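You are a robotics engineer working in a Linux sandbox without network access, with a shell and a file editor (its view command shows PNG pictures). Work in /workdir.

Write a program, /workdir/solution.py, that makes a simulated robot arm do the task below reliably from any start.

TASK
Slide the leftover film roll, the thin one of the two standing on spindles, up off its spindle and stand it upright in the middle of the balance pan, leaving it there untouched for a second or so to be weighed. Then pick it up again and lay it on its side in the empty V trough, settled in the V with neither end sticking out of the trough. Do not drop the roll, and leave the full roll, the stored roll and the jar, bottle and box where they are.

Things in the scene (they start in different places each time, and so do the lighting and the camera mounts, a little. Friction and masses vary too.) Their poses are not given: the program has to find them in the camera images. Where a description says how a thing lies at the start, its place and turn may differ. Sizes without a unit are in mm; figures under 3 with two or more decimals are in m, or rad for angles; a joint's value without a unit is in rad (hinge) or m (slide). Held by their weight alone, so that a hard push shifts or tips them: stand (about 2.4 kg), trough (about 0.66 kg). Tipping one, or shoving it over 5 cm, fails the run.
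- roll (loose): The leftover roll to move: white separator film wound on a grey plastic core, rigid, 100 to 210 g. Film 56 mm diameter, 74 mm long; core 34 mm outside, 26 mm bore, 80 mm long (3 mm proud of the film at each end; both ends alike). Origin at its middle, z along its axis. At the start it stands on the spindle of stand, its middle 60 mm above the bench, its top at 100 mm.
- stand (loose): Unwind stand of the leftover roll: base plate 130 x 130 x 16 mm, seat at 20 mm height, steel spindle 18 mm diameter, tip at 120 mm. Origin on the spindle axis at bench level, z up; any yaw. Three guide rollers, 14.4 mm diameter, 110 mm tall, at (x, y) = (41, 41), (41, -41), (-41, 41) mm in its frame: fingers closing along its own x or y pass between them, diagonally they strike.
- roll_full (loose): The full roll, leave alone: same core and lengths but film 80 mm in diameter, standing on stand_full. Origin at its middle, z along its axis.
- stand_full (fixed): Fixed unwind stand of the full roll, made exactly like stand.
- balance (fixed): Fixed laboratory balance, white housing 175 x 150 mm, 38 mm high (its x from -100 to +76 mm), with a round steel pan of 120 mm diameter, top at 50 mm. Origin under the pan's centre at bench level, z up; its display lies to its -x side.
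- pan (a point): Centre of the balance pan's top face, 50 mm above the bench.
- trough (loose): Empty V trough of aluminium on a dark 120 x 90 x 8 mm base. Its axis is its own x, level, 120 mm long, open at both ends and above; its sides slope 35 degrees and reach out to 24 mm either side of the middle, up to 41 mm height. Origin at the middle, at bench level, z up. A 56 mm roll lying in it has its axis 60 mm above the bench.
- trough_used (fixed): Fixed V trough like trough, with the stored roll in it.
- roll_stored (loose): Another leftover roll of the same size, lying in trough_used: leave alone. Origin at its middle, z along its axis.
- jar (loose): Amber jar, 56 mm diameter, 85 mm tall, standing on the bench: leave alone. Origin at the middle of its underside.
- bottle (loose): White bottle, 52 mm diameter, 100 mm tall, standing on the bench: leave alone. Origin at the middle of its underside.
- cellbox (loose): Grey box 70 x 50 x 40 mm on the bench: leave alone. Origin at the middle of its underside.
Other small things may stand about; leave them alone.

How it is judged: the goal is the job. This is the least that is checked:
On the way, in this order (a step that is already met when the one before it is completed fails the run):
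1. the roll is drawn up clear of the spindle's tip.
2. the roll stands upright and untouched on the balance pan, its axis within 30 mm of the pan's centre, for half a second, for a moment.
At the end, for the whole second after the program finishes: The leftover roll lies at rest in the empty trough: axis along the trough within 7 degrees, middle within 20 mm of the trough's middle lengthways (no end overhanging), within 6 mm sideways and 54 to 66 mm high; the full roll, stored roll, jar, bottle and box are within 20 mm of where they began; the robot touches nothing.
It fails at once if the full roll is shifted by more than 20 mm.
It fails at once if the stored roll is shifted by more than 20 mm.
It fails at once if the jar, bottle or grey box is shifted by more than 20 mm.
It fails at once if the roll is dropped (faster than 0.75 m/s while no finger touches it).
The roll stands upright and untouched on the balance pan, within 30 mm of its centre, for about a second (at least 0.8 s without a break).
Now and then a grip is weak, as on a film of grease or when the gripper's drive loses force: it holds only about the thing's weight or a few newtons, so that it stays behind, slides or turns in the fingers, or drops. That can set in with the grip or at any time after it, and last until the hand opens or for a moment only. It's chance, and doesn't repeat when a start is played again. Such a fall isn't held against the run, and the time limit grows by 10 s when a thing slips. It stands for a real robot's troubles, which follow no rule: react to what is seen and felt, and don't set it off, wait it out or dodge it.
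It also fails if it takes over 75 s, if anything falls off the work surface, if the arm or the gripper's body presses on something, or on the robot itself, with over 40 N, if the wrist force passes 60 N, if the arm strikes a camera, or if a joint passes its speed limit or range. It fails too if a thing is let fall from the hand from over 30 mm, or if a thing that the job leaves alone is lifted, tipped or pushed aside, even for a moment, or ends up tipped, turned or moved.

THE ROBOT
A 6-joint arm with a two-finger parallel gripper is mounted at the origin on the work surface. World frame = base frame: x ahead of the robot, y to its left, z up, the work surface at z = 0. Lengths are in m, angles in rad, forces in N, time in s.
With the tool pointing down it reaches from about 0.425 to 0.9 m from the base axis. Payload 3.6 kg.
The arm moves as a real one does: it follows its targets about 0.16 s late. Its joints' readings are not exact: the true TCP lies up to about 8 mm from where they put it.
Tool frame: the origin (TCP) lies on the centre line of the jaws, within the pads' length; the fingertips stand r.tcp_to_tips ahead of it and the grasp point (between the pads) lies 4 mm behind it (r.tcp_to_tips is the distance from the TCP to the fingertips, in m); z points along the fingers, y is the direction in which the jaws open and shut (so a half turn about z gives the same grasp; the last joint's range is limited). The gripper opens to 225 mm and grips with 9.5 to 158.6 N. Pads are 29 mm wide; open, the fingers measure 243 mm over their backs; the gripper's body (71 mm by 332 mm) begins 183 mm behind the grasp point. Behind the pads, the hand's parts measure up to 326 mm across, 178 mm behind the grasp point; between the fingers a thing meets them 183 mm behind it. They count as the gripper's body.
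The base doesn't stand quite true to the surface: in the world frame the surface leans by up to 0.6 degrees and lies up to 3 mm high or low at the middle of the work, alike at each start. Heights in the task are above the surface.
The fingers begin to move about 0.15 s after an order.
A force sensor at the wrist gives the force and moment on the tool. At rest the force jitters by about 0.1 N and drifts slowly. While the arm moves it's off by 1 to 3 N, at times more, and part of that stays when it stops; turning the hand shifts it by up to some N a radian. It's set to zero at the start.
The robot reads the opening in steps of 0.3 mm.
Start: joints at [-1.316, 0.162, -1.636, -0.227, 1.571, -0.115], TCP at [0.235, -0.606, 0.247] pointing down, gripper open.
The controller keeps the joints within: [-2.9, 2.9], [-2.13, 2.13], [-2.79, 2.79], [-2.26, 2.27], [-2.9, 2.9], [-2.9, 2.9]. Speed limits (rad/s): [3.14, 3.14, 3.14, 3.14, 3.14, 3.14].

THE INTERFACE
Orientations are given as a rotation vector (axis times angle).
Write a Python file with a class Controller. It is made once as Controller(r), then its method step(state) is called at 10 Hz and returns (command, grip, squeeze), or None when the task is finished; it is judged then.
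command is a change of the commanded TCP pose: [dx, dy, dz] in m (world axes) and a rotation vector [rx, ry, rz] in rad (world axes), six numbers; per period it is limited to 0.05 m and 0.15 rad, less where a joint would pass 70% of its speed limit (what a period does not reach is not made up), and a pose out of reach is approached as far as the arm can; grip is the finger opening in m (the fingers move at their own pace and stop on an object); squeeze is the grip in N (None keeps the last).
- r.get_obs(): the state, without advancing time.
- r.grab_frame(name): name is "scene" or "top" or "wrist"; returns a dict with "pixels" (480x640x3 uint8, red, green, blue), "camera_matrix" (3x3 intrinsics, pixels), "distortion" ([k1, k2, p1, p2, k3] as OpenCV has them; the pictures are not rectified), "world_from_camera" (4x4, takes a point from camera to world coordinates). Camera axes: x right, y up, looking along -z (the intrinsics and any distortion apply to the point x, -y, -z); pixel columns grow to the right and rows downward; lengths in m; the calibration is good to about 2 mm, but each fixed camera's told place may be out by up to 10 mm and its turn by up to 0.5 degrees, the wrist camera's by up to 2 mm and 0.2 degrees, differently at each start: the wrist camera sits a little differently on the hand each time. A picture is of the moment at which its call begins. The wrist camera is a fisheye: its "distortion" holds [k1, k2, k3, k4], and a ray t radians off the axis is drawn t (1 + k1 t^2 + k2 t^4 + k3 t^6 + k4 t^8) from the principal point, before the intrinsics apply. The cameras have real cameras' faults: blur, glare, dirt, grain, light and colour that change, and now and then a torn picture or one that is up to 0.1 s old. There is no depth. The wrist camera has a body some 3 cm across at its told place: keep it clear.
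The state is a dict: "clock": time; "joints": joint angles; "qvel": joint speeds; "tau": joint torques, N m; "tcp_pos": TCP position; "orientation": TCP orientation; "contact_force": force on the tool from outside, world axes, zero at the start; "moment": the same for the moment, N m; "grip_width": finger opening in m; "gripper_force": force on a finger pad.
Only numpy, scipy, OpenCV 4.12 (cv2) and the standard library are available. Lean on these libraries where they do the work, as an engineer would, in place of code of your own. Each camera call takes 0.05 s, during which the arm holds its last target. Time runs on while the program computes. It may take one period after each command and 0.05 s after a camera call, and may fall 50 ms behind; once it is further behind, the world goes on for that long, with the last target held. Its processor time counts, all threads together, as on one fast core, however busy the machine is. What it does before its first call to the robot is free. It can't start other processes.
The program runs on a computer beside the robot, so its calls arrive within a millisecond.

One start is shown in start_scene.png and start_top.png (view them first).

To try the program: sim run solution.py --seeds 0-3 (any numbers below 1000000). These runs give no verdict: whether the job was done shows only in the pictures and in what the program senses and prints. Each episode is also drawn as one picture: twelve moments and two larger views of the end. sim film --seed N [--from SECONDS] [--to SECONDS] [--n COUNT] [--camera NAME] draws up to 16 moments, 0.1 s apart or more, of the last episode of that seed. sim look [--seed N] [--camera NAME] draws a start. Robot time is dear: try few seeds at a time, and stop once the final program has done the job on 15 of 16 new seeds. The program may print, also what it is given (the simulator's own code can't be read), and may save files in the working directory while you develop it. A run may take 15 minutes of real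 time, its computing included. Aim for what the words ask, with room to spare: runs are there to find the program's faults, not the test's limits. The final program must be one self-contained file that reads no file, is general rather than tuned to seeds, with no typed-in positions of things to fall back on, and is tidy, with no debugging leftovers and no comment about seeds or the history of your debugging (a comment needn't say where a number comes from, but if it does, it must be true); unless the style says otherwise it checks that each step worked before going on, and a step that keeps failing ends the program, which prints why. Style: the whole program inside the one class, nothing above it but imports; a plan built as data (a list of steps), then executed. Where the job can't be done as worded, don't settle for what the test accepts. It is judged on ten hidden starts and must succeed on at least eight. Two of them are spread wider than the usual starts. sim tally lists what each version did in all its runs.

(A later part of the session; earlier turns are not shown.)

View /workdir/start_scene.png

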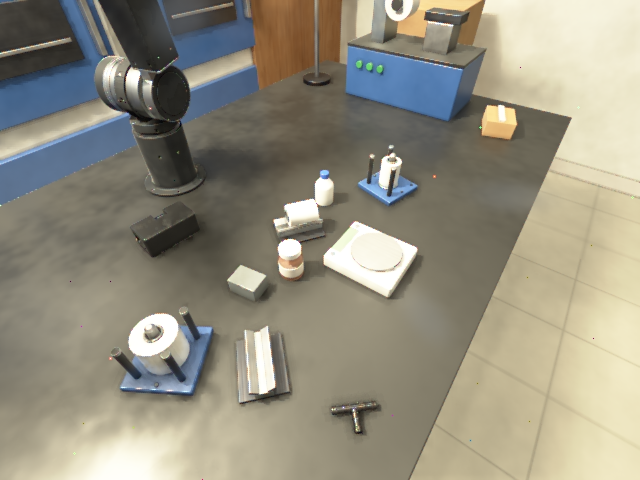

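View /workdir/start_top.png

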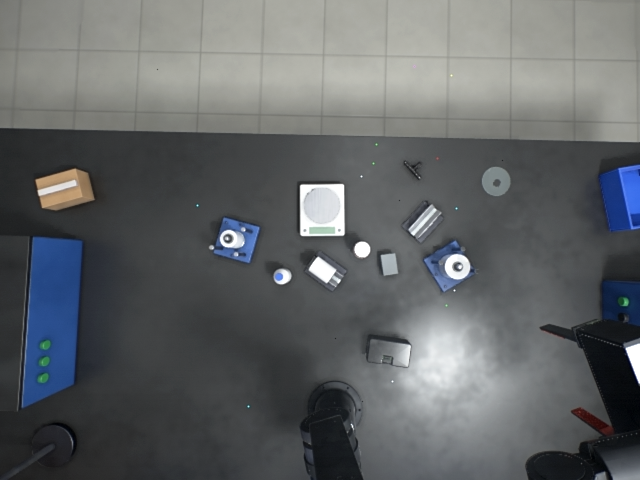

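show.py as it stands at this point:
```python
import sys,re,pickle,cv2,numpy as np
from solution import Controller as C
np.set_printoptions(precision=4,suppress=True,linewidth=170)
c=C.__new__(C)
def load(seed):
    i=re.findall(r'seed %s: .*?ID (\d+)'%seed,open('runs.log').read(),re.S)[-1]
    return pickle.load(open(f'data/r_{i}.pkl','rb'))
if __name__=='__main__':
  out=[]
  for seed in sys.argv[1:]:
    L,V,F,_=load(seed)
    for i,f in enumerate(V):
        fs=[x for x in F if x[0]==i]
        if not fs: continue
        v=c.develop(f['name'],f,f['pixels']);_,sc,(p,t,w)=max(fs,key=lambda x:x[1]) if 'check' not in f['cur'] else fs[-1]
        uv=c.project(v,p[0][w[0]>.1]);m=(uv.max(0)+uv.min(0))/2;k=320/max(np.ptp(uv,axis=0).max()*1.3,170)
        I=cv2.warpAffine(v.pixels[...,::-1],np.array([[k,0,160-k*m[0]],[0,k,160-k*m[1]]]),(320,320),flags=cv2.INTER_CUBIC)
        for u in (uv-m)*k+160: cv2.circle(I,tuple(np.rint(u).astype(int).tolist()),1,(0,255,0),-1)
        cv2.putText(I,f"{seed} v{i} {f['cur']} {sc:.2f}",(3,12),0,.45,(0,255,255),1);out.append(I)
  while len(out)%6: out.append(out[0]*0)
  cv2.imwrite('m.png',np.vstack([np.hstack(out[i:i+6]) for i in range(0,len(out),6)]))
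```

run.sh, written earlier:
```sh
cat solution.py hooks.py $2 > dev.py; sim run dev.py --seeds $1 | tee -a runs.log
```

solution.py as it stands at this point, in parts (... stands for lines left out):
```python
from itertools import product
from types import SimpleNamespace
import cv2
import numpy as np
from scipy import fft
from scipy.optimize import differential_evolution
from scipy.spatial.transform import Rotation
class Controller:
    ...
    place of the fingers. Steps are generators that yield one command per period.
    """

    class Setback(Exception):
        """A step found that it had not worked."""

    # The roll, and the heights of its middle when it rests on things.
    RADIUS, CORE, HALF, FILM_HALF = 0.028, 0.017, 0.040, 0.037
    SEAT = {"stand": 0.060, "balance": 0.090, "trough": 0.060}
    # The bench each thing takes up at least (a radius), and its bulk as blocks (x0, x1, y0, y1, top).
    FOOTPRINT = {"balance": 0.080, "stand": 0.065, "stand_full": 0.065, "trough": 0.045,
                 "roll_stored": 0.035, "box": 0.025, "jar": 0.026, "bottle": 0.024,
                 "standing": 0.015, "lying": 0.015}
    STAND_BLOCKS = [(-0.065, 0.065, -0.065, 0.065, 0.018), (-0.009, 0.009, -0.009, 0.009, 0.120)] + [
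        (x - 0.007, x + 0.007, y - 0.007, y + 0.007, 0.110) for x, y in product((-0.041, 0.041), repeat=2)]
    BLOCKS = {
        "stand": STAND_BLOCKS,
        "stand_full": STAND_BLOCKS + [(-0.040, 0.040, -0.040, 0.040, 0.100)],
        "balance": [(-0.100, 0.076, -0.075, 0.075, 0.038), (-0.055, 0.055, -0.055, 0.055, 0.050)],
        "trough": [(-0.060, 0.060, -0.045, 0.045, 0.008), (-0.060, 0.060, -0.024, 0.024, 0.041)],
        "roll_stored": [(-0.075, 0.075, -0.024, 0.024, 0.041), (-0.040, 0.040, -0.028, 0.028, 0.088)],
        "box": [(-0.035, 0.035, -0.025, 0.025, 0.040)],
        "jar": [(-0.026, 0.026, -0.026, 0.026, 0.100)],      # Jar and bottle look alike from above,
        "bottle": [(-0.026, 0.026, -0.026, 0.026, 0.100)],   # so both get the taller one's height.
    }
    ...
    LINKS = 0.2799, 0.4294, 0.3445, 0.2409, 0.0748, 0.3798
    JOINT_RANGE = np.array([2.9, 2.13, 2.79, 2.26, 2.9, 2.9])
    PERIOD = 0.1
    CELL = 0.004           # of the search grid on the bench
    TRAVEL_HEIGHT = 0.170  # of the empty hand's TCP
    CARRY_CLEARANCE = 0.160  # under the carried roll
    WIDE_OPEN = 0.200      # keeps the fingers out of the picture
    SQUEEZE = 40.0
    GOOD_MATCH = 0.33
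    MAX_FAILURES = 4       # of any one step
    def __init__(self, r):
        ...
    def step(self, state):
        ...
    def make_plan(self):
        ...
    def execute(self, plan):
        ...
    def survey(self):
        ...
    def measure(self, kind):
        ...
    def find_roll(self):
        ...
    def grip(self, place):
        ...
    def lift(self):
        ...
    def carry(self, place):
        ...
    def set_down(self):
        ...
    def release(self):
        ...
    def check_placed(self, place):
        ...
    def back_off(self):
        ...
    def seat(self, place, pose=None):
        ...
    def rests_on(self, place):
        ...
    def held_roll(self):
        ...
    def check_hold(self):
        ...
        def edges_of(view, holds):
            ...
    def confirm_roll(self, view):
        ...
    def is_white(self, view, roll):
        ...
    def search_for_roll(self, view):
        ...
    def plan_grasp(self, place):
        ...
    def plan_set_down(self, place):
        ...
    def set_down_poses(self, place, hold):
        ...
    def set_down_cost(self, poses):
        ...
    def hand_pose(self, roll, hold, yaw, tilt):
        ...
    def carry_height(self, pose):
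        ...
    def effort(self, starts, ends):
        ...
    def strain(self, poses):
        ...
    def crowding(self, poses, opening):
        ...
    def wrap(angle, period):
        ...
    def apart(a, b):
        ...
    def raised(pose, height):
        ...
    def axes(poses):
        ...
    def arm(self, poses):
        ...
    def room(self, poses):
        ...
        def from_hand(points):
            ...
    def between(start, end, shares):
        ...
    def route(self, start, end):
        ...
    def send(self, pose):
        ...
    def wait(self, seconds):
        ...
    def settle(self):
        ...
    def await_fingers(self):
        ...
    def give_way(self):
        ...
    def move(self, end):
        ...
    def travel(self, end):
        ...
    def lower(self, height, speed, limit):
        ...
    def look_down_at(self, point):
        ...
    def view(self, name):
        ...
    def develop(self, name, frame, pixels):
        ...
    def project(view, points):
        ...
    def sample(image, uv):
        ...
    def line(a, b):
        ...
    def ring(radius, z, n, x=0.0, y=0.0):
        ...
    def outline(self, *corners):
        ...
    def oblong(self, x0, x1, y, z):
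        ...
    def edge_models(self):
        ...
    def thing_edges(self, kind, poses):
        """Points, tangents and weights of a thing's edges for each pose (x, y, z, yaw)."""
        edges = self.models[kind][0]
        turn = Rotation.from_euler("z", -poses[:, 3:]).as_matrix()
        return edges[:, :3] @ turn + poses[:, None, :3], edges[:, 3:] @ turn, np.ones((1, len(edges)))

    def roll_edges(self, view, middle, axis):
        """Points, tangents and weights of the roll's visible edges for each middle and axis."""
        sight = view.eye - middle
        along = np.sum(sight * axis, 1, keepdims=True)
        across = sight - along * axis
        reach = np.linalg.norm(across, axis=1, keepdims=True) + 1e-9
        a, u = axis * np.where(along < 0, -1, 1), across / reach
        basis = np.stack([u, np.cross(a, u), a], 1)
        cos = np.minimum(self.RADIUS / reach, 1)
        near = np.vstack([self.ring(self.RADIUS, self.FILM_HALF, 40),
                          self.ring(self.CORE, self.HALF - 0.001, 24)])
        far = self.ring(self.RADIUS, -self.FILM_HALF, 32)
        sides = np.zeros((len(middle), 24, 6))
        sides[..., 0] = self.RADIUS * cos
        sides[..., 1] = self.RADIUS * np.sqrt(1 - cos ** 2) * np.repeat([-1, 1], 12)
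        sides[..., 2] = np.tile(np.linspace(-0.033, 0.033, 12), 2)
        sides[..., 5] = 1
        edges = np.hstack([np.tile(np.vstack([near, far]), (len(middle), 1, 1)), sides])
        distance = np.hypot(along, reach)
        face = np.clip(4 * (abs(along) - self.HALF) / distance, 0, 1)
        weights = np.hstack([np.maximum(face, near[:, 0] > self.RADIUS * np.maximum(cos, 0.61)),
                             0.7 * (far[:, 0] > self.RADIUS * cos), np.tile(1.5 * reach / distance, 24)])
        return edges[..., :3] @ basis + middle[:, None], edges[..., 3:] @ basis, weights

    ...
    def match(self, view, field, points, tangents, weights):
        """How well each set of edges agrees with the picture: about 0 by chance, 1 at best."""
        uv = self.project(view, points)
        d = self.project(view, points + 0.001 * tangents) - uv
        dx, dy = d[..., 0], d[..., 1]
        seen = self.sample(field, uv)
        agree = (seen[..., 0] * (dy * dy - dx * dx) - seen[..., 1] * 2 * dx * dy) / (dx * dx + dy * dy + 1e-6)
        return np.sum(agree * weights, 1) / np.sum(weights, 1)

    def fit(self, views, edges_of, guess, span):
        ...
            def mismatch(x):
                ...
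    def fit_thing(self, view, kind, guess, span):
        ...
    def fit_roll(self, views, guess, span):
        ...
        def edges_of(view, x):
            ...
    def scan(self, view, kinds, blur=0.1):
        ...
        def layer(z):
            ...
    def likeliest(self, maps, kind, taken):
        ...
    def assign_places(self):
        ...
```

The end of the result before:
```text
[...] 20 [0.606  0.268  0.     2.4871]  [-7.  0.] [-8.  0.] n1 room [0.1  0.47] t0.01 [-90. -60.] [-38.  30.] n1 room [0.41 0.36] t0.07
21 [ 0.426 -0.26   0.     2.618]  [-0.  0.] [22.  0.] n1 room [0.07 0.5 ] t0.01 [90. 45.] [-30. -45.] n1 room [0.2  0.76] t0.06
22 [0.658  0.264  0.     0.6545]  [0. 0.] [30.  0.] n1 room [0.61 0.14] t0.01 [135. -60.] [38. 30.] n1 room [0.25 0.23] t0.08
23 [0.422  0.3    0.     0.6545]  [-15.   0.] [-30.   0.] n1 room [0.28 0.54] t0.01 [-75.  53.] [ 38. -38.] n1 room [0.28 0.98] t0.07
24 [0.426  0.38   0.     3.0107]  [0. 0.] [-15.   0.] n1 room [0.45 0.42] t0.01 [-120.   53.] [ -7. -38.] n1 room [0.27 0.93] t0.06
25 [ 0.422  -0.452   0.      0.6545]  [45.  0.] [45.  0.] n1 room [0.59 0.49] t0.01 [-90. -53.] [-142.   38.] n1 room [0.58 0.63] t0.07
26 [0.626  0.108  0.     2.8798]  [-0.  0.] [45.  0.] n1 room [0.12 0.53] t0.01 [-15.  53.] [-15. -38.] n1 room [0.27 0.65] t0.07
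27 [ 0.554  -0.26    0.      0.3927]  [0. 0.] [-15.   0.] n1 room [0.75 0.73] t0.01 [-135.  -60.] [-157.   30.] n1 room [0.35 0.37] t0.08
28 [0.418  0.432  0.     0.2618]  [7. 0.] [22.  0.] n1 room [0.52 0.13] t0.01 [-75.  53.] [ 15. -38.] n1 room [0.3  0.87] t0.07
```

```bash
cd /workdir; bash run.sh 1; python3 show.py 1
```

View /workdir/m.png

```text
seed 1: ran (42.72 s, 3.72 s of it while the program computed)
  peaks (forces smoothed over 0.04 s; joint_speed as a share of its limit): {'wrist_N': 7.03, 'joint_speed': 0.36}
  printed:
    ID 217269446
    [0.1] survey
    [0.2] measure trough
         fit v 1 [ 0.4606 -0.375  -0.0102  0.1727] d [ 10.6 -23.  -10.2] 0.65
         fit v 1 [ 0.4456 -0.3846  0.062   0.1771  1.5519] d [-15.   -9.6  12.3] 0.47
    [2.5] measure balance
         fit v 2 [ 0.6011 -0.1713 -0.0117  0.3778] d [  7.1  -7.3 -11.7] 0.7
    [4.3] measure stand
         fit v 3 [ 0.6062  0.2561 -0.0096  1.2416] d [ 0.2 -7.9 -9.6] 0.71
         fit v 3 [ 0.6056  0.2565 -0.0109  1.2428] d [-0.6  0.3 -1.3] 0.52
    [6.4] find roll for balance
         fit v 4 [ 0.6066  0.2554  0.0505  1.2424 -0.0101] d [ 0.5 -0.8  0.1] 0.82
    [6.4] grip for balance
         grasp [ 0.6066  0.2554  0.0405 -0.3292  0.    ] [ 0.    0.   -0.01  0.  ] 0.084 0.01
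         fit v 5 [ 0.6046  0.2561  0.0527  1.2443 -0.0178] d [-2.   0.7  2.2] 0.72
         lower False above limit 0.9 [ 0.6051  0.2558  0.0405 -0.3292  0.    ]
    [11.5] lift for balance
         fit v 6 [-0.0011 -0.0027 -0.01   -0.0213] d [-1.1 -2.7 -0. ] 0.68
         fit v 6 [-0.0115 -0.0036 -0.0044 -0.2639] d [-11.5  -0.9 -14.4] 0.63
         fit v 6 [-0.0156 -0.0029 -0.0079 -0.4156] d [-15.6  -0.2 -17.9] 0.62
         fit v 6 [-0.0252 -0.0022 -0.0167  1.039 ] d [-25.2   0.5 -26.7] 0.46
    [13.3] carry to balance
         fit v 7 [-0.0009 -0.0023 -0.0098 -0.0266] d [-0.9 -2.3  0.2] 0.68
         fit v 7 [-0.0013 -0.0023 -0.0087 -0.0173] d [ -1.3  -0.1 -18.7] 0.68
         fit v 7 [-0.0177 -0.0025 -0.0032 -0.4135] d [-17.7  -0.2 -13.2] 0.61
         fit v 7 [-0.0283 -0.0009 -0.007   1.1134] d [-28.3   1.4 -17. ] 0.38
    [15.8] set down on balance
         lower True above limit 13.1 [ 0.6011 -0.1713  0.0694 -1.193   0.    ]
    [19.2] release on balance
    [20.3] leave on balance
    [21.5] check roll on balance
         fit v 8 [ 0.6012 -0.1713 -0.0109  0.3772] d [ 0.  -0.   0.8] 0.69
         fit v 8 [ 0.6047 -0.1715  0.0742  0.3864  0.0082] d [ 3.6 -0.2 -4.1] 0.68
    [22.4] find roll for trough
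         fit v 9 [ 0.6049 -0.1715  0.0731  0.3972  0.0087] d [ 0.2  0.  -1.1] 0.68
    [22.4] grip for trough
         grasp [ 0.6065 -0.1687  0.0707 -2.0944 -0.9163] [ 0.      0.     -0.004   0.9163] 0.09 0.05
         fit v 10 [ 0.6153 -0.1627  0.0768  0.3842 -0.0161] d [10.5  8.8  3.7] 0.23
         lower False above limit 1.1 [ 0.6065 -0.1687  0.0707 -2.0944 -0.9163]
    [27.1] lift for trough
         fit v 11 [-0.0073 -0.0025 -0.0132  0.9765] d [-7.3 -2.5 -9.2] 0.36
         fit v 11 [-0.0123 -0.0028 -0.0091  0.8704] d [-12.3  -0.3 -19.1] 0.48
         fit v 11 [-0.0254 -0.      0.0461  0.4259] d [-25.4   2.5  36.1] 0.27
         fit v 11 [-0.0004 -0.0011 -0.0299  1.3725] d [ -0.4   1.5 -39.9] 0.37
    [28.7] carry to trough
         fit v 12 [-0.0117 -0.0025 -0.0108  0.9075] d [ 0.6  0.3 -1.7] 0.46
         fit v 12 [-0.0133 -0.0021  0.0072  1.0977] d [-13.3   0.5  -2.8] 0.56
         fit v 12 [-0.0095 -0.0023  0.0292 -0.6804] d [-9.5  0.2 19.2] 0.26
         fit v 12 [-0.0117 -0.0017  0.01    1.1954] d [-11.7   0.8  -0. ] 0.54
         fit v 13 [-0.0134 -0.002   0.0065  1.1141] d [-0.1  0.  -0.8] 0.52
         fit v 13 [-0.0129 -0.0017  0.0046  1.1084] d [-12.9   0.3  -5.4] 0.52
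         fit v 13 [-0.0159 -0.0044  0.045  -0.6046] d [-15.9  -2.3  35. ] 0.25
         fit v 13 [-0.0165 -0.0024  0.0185  1.9294] d [-16.5  -0.3   8.5] 0.36
    [34.0] set down on trough
         lower True above limit 4.0 [ 0.4518 -0.3744  0.0552 -2.9689  0.4731]
    [38.5] release on trough
    [39.6] leave on trough
    [39.9] check roll on trough
         fit v 14 [ 0.4597 -0.3771 -0.0096  0.1549] d [-0.9 -2.1  0.6] 0.46
         fit v 14 [ 0.4712 -0.3759  0.0512  0.16    1.5722] d [10.6 -0.9  1.4] 0.82
    Done: the roll was weighed and lies in the trough.
seed 1 drawn, picture: /workdir/pics/film_2_1.png
1 run
```

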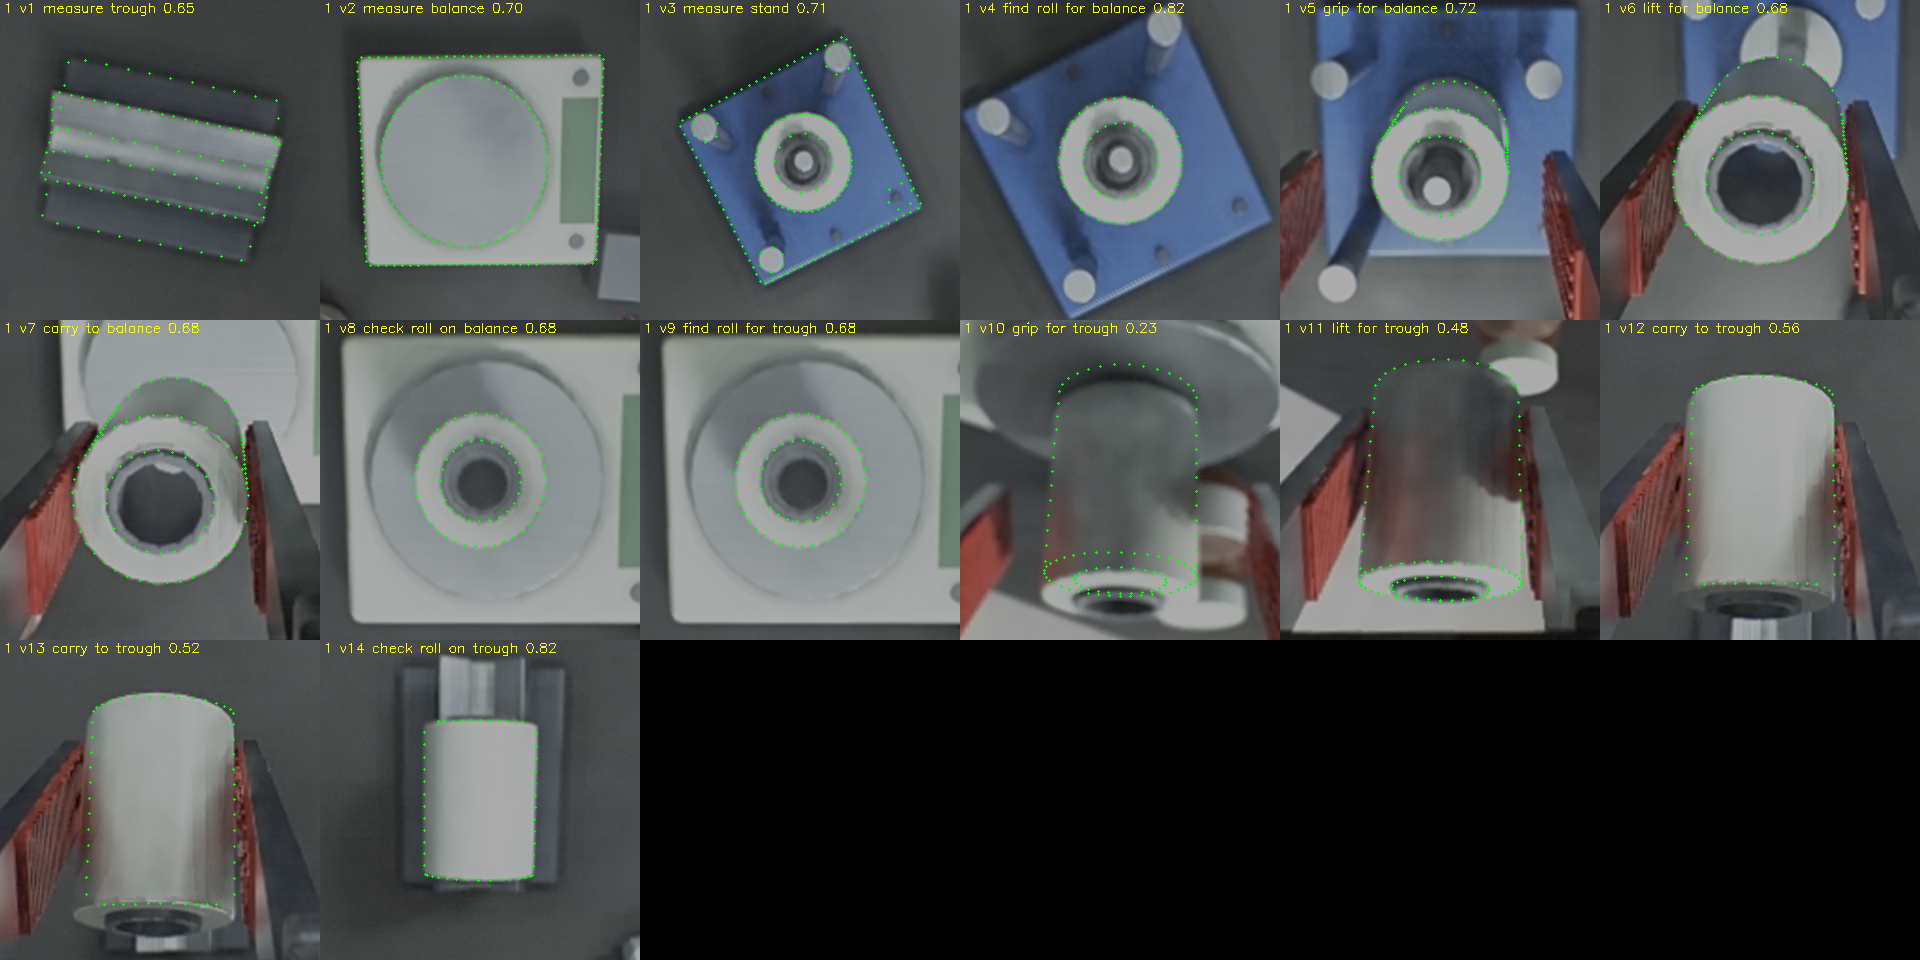

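```bash
cd /workdir; python3 - <<'E'
s=open('solution.py').read()
s=s.replace('''self.ring(self.CORE, self.HALF - 0.001, 24)])''','''self.ring(self.CORE - 0.0004, self.HALF - 0.0015, 20),
                          self.ring(self.BORE, self.HALF, 16)])''')
s=s.replace("RADIUS, CORE, HALF, FILM_HALF = 0.028, 0.017, 0.040, 0.037","RADIUS, CORE, BORE, HALF, FILM_HALF = 0.028, 0.017, 0.013, 0.040, 0.037")
s=s.replace("face = np.clip(4 *","face = np.clip(5 *")
s=s.replace('''                             0.7 * (far[:, 0] > self.RADIUS * cos), np.tile(1.5 * reach / distance, 24)])
''','''                             far[:, 0] > self.RADIUS * cos, np.tile(1.2 * reach / distance, 24)])
        weights /= np.sqrt(76 * weights.sum(1, keepdims=True))   # so that explaining more edges counts
''')
s=s.replace("return np.sum(agree * weights, 1) / np.sum(weights, 1)","return np.sum(agree * weights, 1)")
s=s.replace('''        return edges[:, :3] @ turn + poses[:, None, :3], edges[:, 3:] @ turn, np.ones((1, len(edges)))''','''        weights = np.full((1, len(edges)), 1 / len(edges))
        return edges[:, :3] @ turn + poses[:, None, :3], edges[:, 3:] @ turn, weights''')
open('solution.py','w').write(s)
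E
cat > t4.py <<'E'
from show import *
L,V,F,th=load(1)
for i,h in ((6,[0,0,-.01,0]),(7,[0,0,-.01,0]),(11,[0,0,-.004,.9163]),(12,[0,0,-.004,.9163]),(13,[0,0,-.004,.9163])):
    f=V[i];v=c.develop('wrist',f,f['pixels']);axes=c.axes(f['pose'])
    def e(view,holds):
        axis=np.c_[np.sin(holds[:,3]),np.zeros(len(holds)),np.cos(holds[:,3])]
        return c.roll_edges(view,f['st']['tcp_pos']+holds[:,:3]@axes.T,axis@axes.T)
    print(i,c.fit([v],e,h,[.015,.004,.012,.02]))
    for t in (0,-1.05,1.05): print('   ',c.fit([v],e,[0,-.002,.01,h[3]+t],[.04,.002,.04,.6]))
for i in (4,5,8,10,14):
    f=V[i];v=c.develop('wrist',f,f['pixels']);print(i,c.fit_roll([v],f['roll'],[.015,.015,.02,.02,.01]))
for l in L:
    if l['cur'][:4] in('grip','lift','set ','rele') and (10<l['clock']<13.4 or 17.5<l['clock']<20 or 26<l['clock']<27.6 or 37.5<l['clock']<39.2): print(f"{l['clock']:.1f}",l['cur'][:6],l['tcp_pos'],round(l['cmd'][2],4),l['contact_force'].round(1),round(l['grip_width'],4),round(l['gripper_force'],1))
E
python3 t4.py
```

```text
6 (array([-0.0012, -0.0027, -0.01  , -0.0186]), np.float64(0.754723392971316))
    (array([-0.0013, -0.0027, -0.0096, -0.018 ]), np.float64(0.7543554254779193))
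    (array([-0.0177, -0.0034, -0.0068, -0.4647]), np.float64(0.58621062123821))
    (array([-0.0301, -0.0025, -0.    ,  0.8536]), np.float64(0.41134461844124715))
7 (array([-0.0015, -0.0023, -0.0081, -0.0112]), np.float64(0.7587621754713242))
    (array([-0.0016, -0.0023, -0.0079, -0.01  ]), np.float64(0.7590675998406581))
    (array([-0.0176, -0.0024, -0.0035, -0.4234]), np.float64(0.5923367567223499))
    (array([ 0.0263, -0.0026, -0.0243,  0.4982]), np.float64(0.41750402740237164))
11 (array([-0.0125, -0.0033, -0.0088,  0.8913]), np.float64(0.5804399987577271))
    (array([-0.0128, -0.0033, -0.0087,  0.868 ]), np.float64(0.6109842756681548))
    (array([-0.012 , -0.0014,  0.0084,  0.3241]), np.float64(0.2843693839337587))
    (array([-0.0004, -0.0011, -0.0299,  1.3731]), np.float64(0.32680221915965274))
12 (array([-0.0116, -0.0026, -0.0119,  0.8972]), np.float64(0.5639390787836063))
    (array([-0.0134, -0.0022,  0.0056,  1.071 ]), np.float64(0.50742931496058))
    (array([-0.0169, -0.0006,  0.0196,  0.6141]), np.float64(0.32961893146425303))
    (array([-0.0115, -0.0015,  0.0106,  1.2175]), np.float64(0.43904635464965724))
13 (array([-0.0116, -0.0026, -0.0107,  0.899 ]), np.float64(0.5865026308573593))
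    (array([-0.0115, -0.0026, -0.0108,  0.9001]), np.float64(0.5861764354472345))
    (array([-0.017 , -0.0014,  0.0207,  0.6129]), np.float64(0.3484114694093374))
    (array([-0.0107, -0.0015,  0.008 ,  1.2312]), np.float64(0.41249698822358954))
4 (array([ 0.6066,  0.2555,  0.0528,  1.2624, -0.0083]), np.float64(0.7397616910014502))
5 (array([ 0.6057,  0.2557,  0.0548,  1.2515, -0.0139]), np.float64(0.7750806850788011))
8 (array([ 0.6052, -0.1714,  0.0729,  0.3775,  0.0094]), np.float64(0.5901221290112181))
10 (array([ 0.6046, -0.1791,  0.0878,  0.4112,  0.0016]), np.float64(0.5840872956510952))
14 (array([ 0.4712, -0.376 ,  0.0532,  0.1596,  1.5728]), np.float64(0.6902989664951696))
10.1 grip f [0.6055 0.2548 0.0839] 0.0751 [0.6 0.5 0.2] 0.0841 0.0
10.2 grip f [0.6055 0.2548 0.0781] 0.0693 [0.5 0.6 0.8] 0.0841 0.0
10.3 grip f [0.6055 0.2548 0.0724] 0.0636 [0.9 0.2 0.4] 0.0841 0.0
10.4 grip f [0.6055 0.2548 0.0666] 0.0578 [0.5 0.6 0.2] 0.0841 0.0
10.5 grip f [0.6055 0.2549 0.0608] 0.052 [0.6 0.5 0.3] 0.0841 0.0
10.6 grip f [0.6053 0.2553 0.0551] 0.0463 [0.9 0.5 0.2] 0.0841 0.0
10.7 grip f [0.6052 0.2555 0.0493] 0.0405 [0.2 0.4 0.6] 0.0841 0.0
10.8 grip f [0.605  0.2555 0.0438] 0.0405 [-0.   0.8 -1. ] 0.0841 0.0
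10.9 grip f [0.6049 0.2555 0.0414] 0.0405 [ 0.4  0.6 -0.1] 0.0841 0.0
11.0 grip f [0.6051 0.2556 0.0412] 0.0405 [0.4 0.3 0.2] 0.0841 0.0
11.1 grip f [0.6053 0.2556 0.0412] 0.0405 [0.2 0.8 0.6] 0.0809 0.0
11.2 grip f [0.6052 0.2556 0.0412] 0.0405 [0.2 0.8 0.5] 0.0695 0.0
11.3 grip f [0.6052 0.2556 0.0411] 0.0405 [ 0.3  2.5 -0.2] 0.0563 41.1
11.4 grip f [0.6052 0.2556 0.0411] 0.0405 [0.6 0.5 0.5] 0.0563 40.0
11.5 grip f [0.6052 0.2556 0.0411] 0.0405 [0.4 0.6 0.3] 0.0563 40.0
11.6 lift f [0.6052 0.2556 0.0411] 0.0435 [0.2 0.7 0.5] 0.0563 40.0
11.7 lift f [0.6051 0.2556 0.0411] 0.0495 [2.5 1.1 4.9] 0.0563 40.0
11.8 lift f [0.6012 0.2545 0.0416] 0.0585 [-1.   0.1 -5. ] 0.0563 40.0
11.9 lift f [0.601  0.2544 0.0495] 0.0705 [-0.4  1.3 -2.7] 0.0563 40.0
12.0 lift f [0.6027 0.2549 0.0622] 0.0825 [ 1.3 -0.1 -1.8] 0.0563 40.0
12.1 lift f [0.6034 0.2551 0.0746] 0.0945 [ 1.1  1.  -2.6] 0.0563 40.0
12.2 lift f [0.6034 0.2551 0.0866] 0.1065 [ 0.2  0.9 -1.5] 0.0563 40.0
12.3 lift f [0.6035 0.2551 0.0986] 0.1185 [ 0.6  0.6 -1.5] 0.0563 40.0
12.4 lift f [0.6035 0.2551 0.1105] 0.1305 [ 0.5  0.1 -1.3] 0.0563 40.0
12.5 lift f [0.6036 0.2551 0.1225] 0.1425 [-0.1  0.6 -1.2] 0.0563 40.0
12.6 lift f [0.6036 0.2551 0.1344] 0.1545 [ 0.2  0.7 -1.5] 0.0563 40.0
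12.7 lift f [0.6037 0.2552 0.1464] 0.1665 [ 0.   0.4 -0.8] 0.0563 40.0
12.8 lift f [0.6037 0.2552 0.1584] 0.1785 [ 0.5  0.4 -1.7] 0.0563 40.0
12.9 lift f [0.6038 0.2552 0.1703] 0.19 [ 1.3  0.8 -1.6] 0.0563 40.0
13.0 lift f [0.6041 0.2553 0.1815] 0.19 [ 0.2 -0.1  0.9] 0.0563 40.0
13.1 lift f [0.6046 0.2554 0.1873] 0.19 [ 0.3  0.7 -0.3] 0.0563 40.0
13.2 lift f [0.6045 0.2554 0.1888] 0.19 [ 0.1  0.3 -1.4] 0.0563 40.0
13.3 lift f [0.6046 0.2554 0.1894] 0.19 [ 0.2  0.7 -1.6] 0.0563 40.0
17.5 set do [ 0.6015 -0.1717  0.0876] 0.0863 [ 0.1  0.  -2.1] 0.0563 40.0
17.6 set do [ 0.6014 -0.1717  0.0872] 0.0851 [-0.2  0.1 -1.4] 0.0563 40.0
17.7 set do [ 0.6014 -0.1716  0.0863] 0.0839 [ 0.1  0.3 -1.8] 0.0563 40.0
17.8 set do [ 0.6013 -0.1716  0.085 ] 0.0827 [ 0.1  0.1 -1.6] 0.0563 40.0
17.9 set do [ 0.6012 -0.1716  0.0838] 0.0815 [ 0.2  0.1 -1.7] 0.0563 40.0
18.0 set do [ 0.6012 -0.1716  0.0825] 0.0803 [ 0.   0.1 -1.7] 0.0563 40.0
18.1 set do [ 0.6012 -0.1716  0.0813] 0.0791 [ 0.3  0.1 -1.7] 0.0563 40.0
18.2 set do [ 0.6012 -0.1716  0.0802] 0.0779 [ 0.1  0.1 -1.8] 0.0563 40.0
18.3 set do [ 0.6012 -0.1716  0.0789] 0.0767 [ 0.2 -0.1 -1.7] 0.0563 40.0
18.4 set do [ 0.6012 -0.1716  0.0778] 0.0755 [ 0.2 -0.2 -1.6] 0.0563 40.0
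18.5 set do [ 0.6012 -0.1716  0.0766] 0.0743 [-0.2 -0.  -1.6] 0.0563 40.0
18.6 set do [ 0.6012 -0.1716  0.0754] 0.0731 [ 0.2  0.2 -1.8] 0.0563 40.0
18.7 set do [ 0.6012 -0.1716  0.0742] 0.0719 [ 0.1 -0.3 -1.7] 0.0563 40.0
18.8 set do [ 0.6012 -0.1716  0.073 ] 0.0707 [ 0.2  0.  -1.8] 0.0563 40.0
18.9 set do [ 0.6012 -0.1716  0.0718] 0.0695 [ 0.2 -0.2 -1.8] 0.0563 40.0
19.0 set do [ 0.6012 -0.1716  0.0705] 0.0683 [ 0.  -0.2 -1.6] 0.0563 40.0
19.1 set do [ 0.6012 -0.1716  0.0694] 0.0671 [-2.8  1.5  6.6] 0.0563 40.0
19.2 set do [ 0.6021 -0.172   0.0694] 0.0694 [-1.   0.3  6.5] 0.0563 40.0
19.3 releas [ 0.6021 -0.172   0.0694] 0.0694 [-0.9  0.3  6.4] 0.0563 40.0
19.4 releas [ 0.6021 -0.1719  0.0693] 0.0694 [-0.2 -0.2 -1.1] 0.0592 0.0
19.5 releas [ 0.6021 -0.1719  0.0694] 0.0694 [-0.2 -0.3 -0.8] 0.0709 0.0
19.6 releas [ 0.602  -0.1719  0.0693] 0.0694 [ 0.1 -0.3  1. ] 0.0786 0.0
19.7 releas [ 0.6008 -0.1714  0.0685] 0.0744 [ 0.3 -0.5  1.3] 0.0798 0.0
19.8 releas [ 0.5973 -0.17    0.0683] 0.0883 [-0.4  0.  -4. ] 0.0801 0.0
19.9 releas [ 0.597  -0.1698  0.0784] 0.1085 [ 0.2  0.1 -1.9] 0.0801 0.0
26.0 grip f [ 0.6069 -0.1692  0.0902] 0.0819 [-0.2 -0.4  0.4] 0.0901 0.0
26.1 grip f [ 0.6067 -0.169   0.0849] 0.0763 [-0.5 -0.6 -0.5] 0.0901 0.0
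26.2 grip f [ 0.6067 -0.1689  0.0793] 0.0707 [-0.  -0.3 -0.5] 0.0901 0.0
26.3 grip f [ 0.6066 -0.1688  0.0741] 0.0707 [-0.2  0.  -1.6] 0.0901 0.0
26.4 grip f [ 0.6065 -0.1688  0.0718] 0.0707 [-0.6 -0.2 -1. ] 0.0901 0.0
26.5 grip f [ 0.6067 -0.1689  0.0715] 0.0707 [-0.5 -0.2 -0.6] 0.0901 0.0
26.6 grip f [ 0.6067 -0.169   0.0715] 0.0707 [-0.5 -0.2  0.3] 0.0869 0.0
26.7 grip f [ 0.6067 -0.169   0.0715] 0.0707 [-0.5 -0.4  0.1] 0.0755 0.0
26.8 grip f [ 0.6067 -0.169   0.0714] 0.0707 [-0.7 -0.2  0.2] 0.0621 0.0
26.9 grip f [ 0.6067 -0.169   0.0714] 0.0707 [-0.7 -0.1  0.5] 0.0563 40.0
27.0 grip f [ 0.6067 -0.169   0.0715] 0.0707 [-0.5 -0.3  0.5] 0.0563 40.0
27.1 grip f [ 0.6067 -0.169   0.0714] 0.0707 [-0.5 -0.2  0.4] 0.0563 40.0
27.2 lift f [ 0.6067 -0.169   0.0715] 0.0737 [-0.5 -0.1  0.6] 0.0563 40.0
27.3 lift f [ 0.6067 -0.1689  0.0715] 0.0797 [ 2.1 -2.8  0.3] 0.0563 40.0
27.4 lift f [ 0.6043 -0.1662  0.0733] 0.0887 [-2.4  1.7 -5.2] 0.0563 40.0
27.5 lift f [ 0.6041 -0.1659  0.0813] 0.1007 [-0.2  0.  -3.8] 0.0563 40.0
37.6 set do [ 0.4519 -0.3747  0.064 ] 0.0618 [-0.6  0.5 -1.2] 0.0563 40.0
37.7 set do [ 0.4519 -0.3748  0.0628] 0.0607 [-0.7  0.3 -1.4] 0.0563 40.0
37.8 set do [ 0.4519 -0.3747  0.0617] 0.0595 [-0.3  0.1 -1.6] 0.0563 40.0
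37.9 set do [ 0.4519 -0.3748  0.0605] 0.0584 [-0.5  0.4 -1.3] 0.0563 40.0
38.0 set do [ 0.4519 -0.3747  0.0594] 0.0572 [-0.7  0.4 -1.2] 0.0563 40.0
38.1 set do [ 0.4519 -0.3747  0.0582] 0.056 [-0.6  0.5 -1.6] 0.0563 40.0
38.2 set do [ 0.4519 -0.3748  0.0571] 0.0549 [-0.8  0.4 -1.4] 0.0563 40.0
38.3 set do [ 0.4519 -0.3748  0.056 ] 0.0537 [-0.4 -0.7  0.5] 0.0563 40.0
38.4 set do [ 0.4524 -0.3752  0.0552] 0.0526 [ 0.2 -1.8  3.4] 0.0563 39.9
38.5 set do [ 0.4522 -0.3751  0.0543] 0.0552 [-0.3 -0.9  1.2] 0.0563 39.9
38.6 releas [ 0.4522 -0.375   0.0542] 0.0552 [-0.4 -1.2  1.2] 0.0563 39.9
38.7 releas [ 0.4522 -0.375   0.0542] 0.0552 [-0.2  0.3 -0.6] 0.0592 0.3
38.8 releas [ 0.4522 -0.3749  0.0542] 0.0552 [0.5 0.1 1.1] 0.0709 0.0
38.9 releas [ 0.4514 -0.3744  0.0539] 0.0552 [-0.6  0.2  0.5] 0.0789 0.0
39.0 releas [ 0.4507 -0.3739  0.0537] 0.0609 [ 0.2 -0.1  1.1] 0.0798 0.0
39.1 releas [ 0.4481 -0.372   0.0552] 0.0768 [-1.9  1.1 -4.6] 0.0801 0.0
39.2 releas [ 0.4488 -0.3725  0.0676] 0.0998 [-0.9  0.4 -1.6] 0.0801 0.0
```

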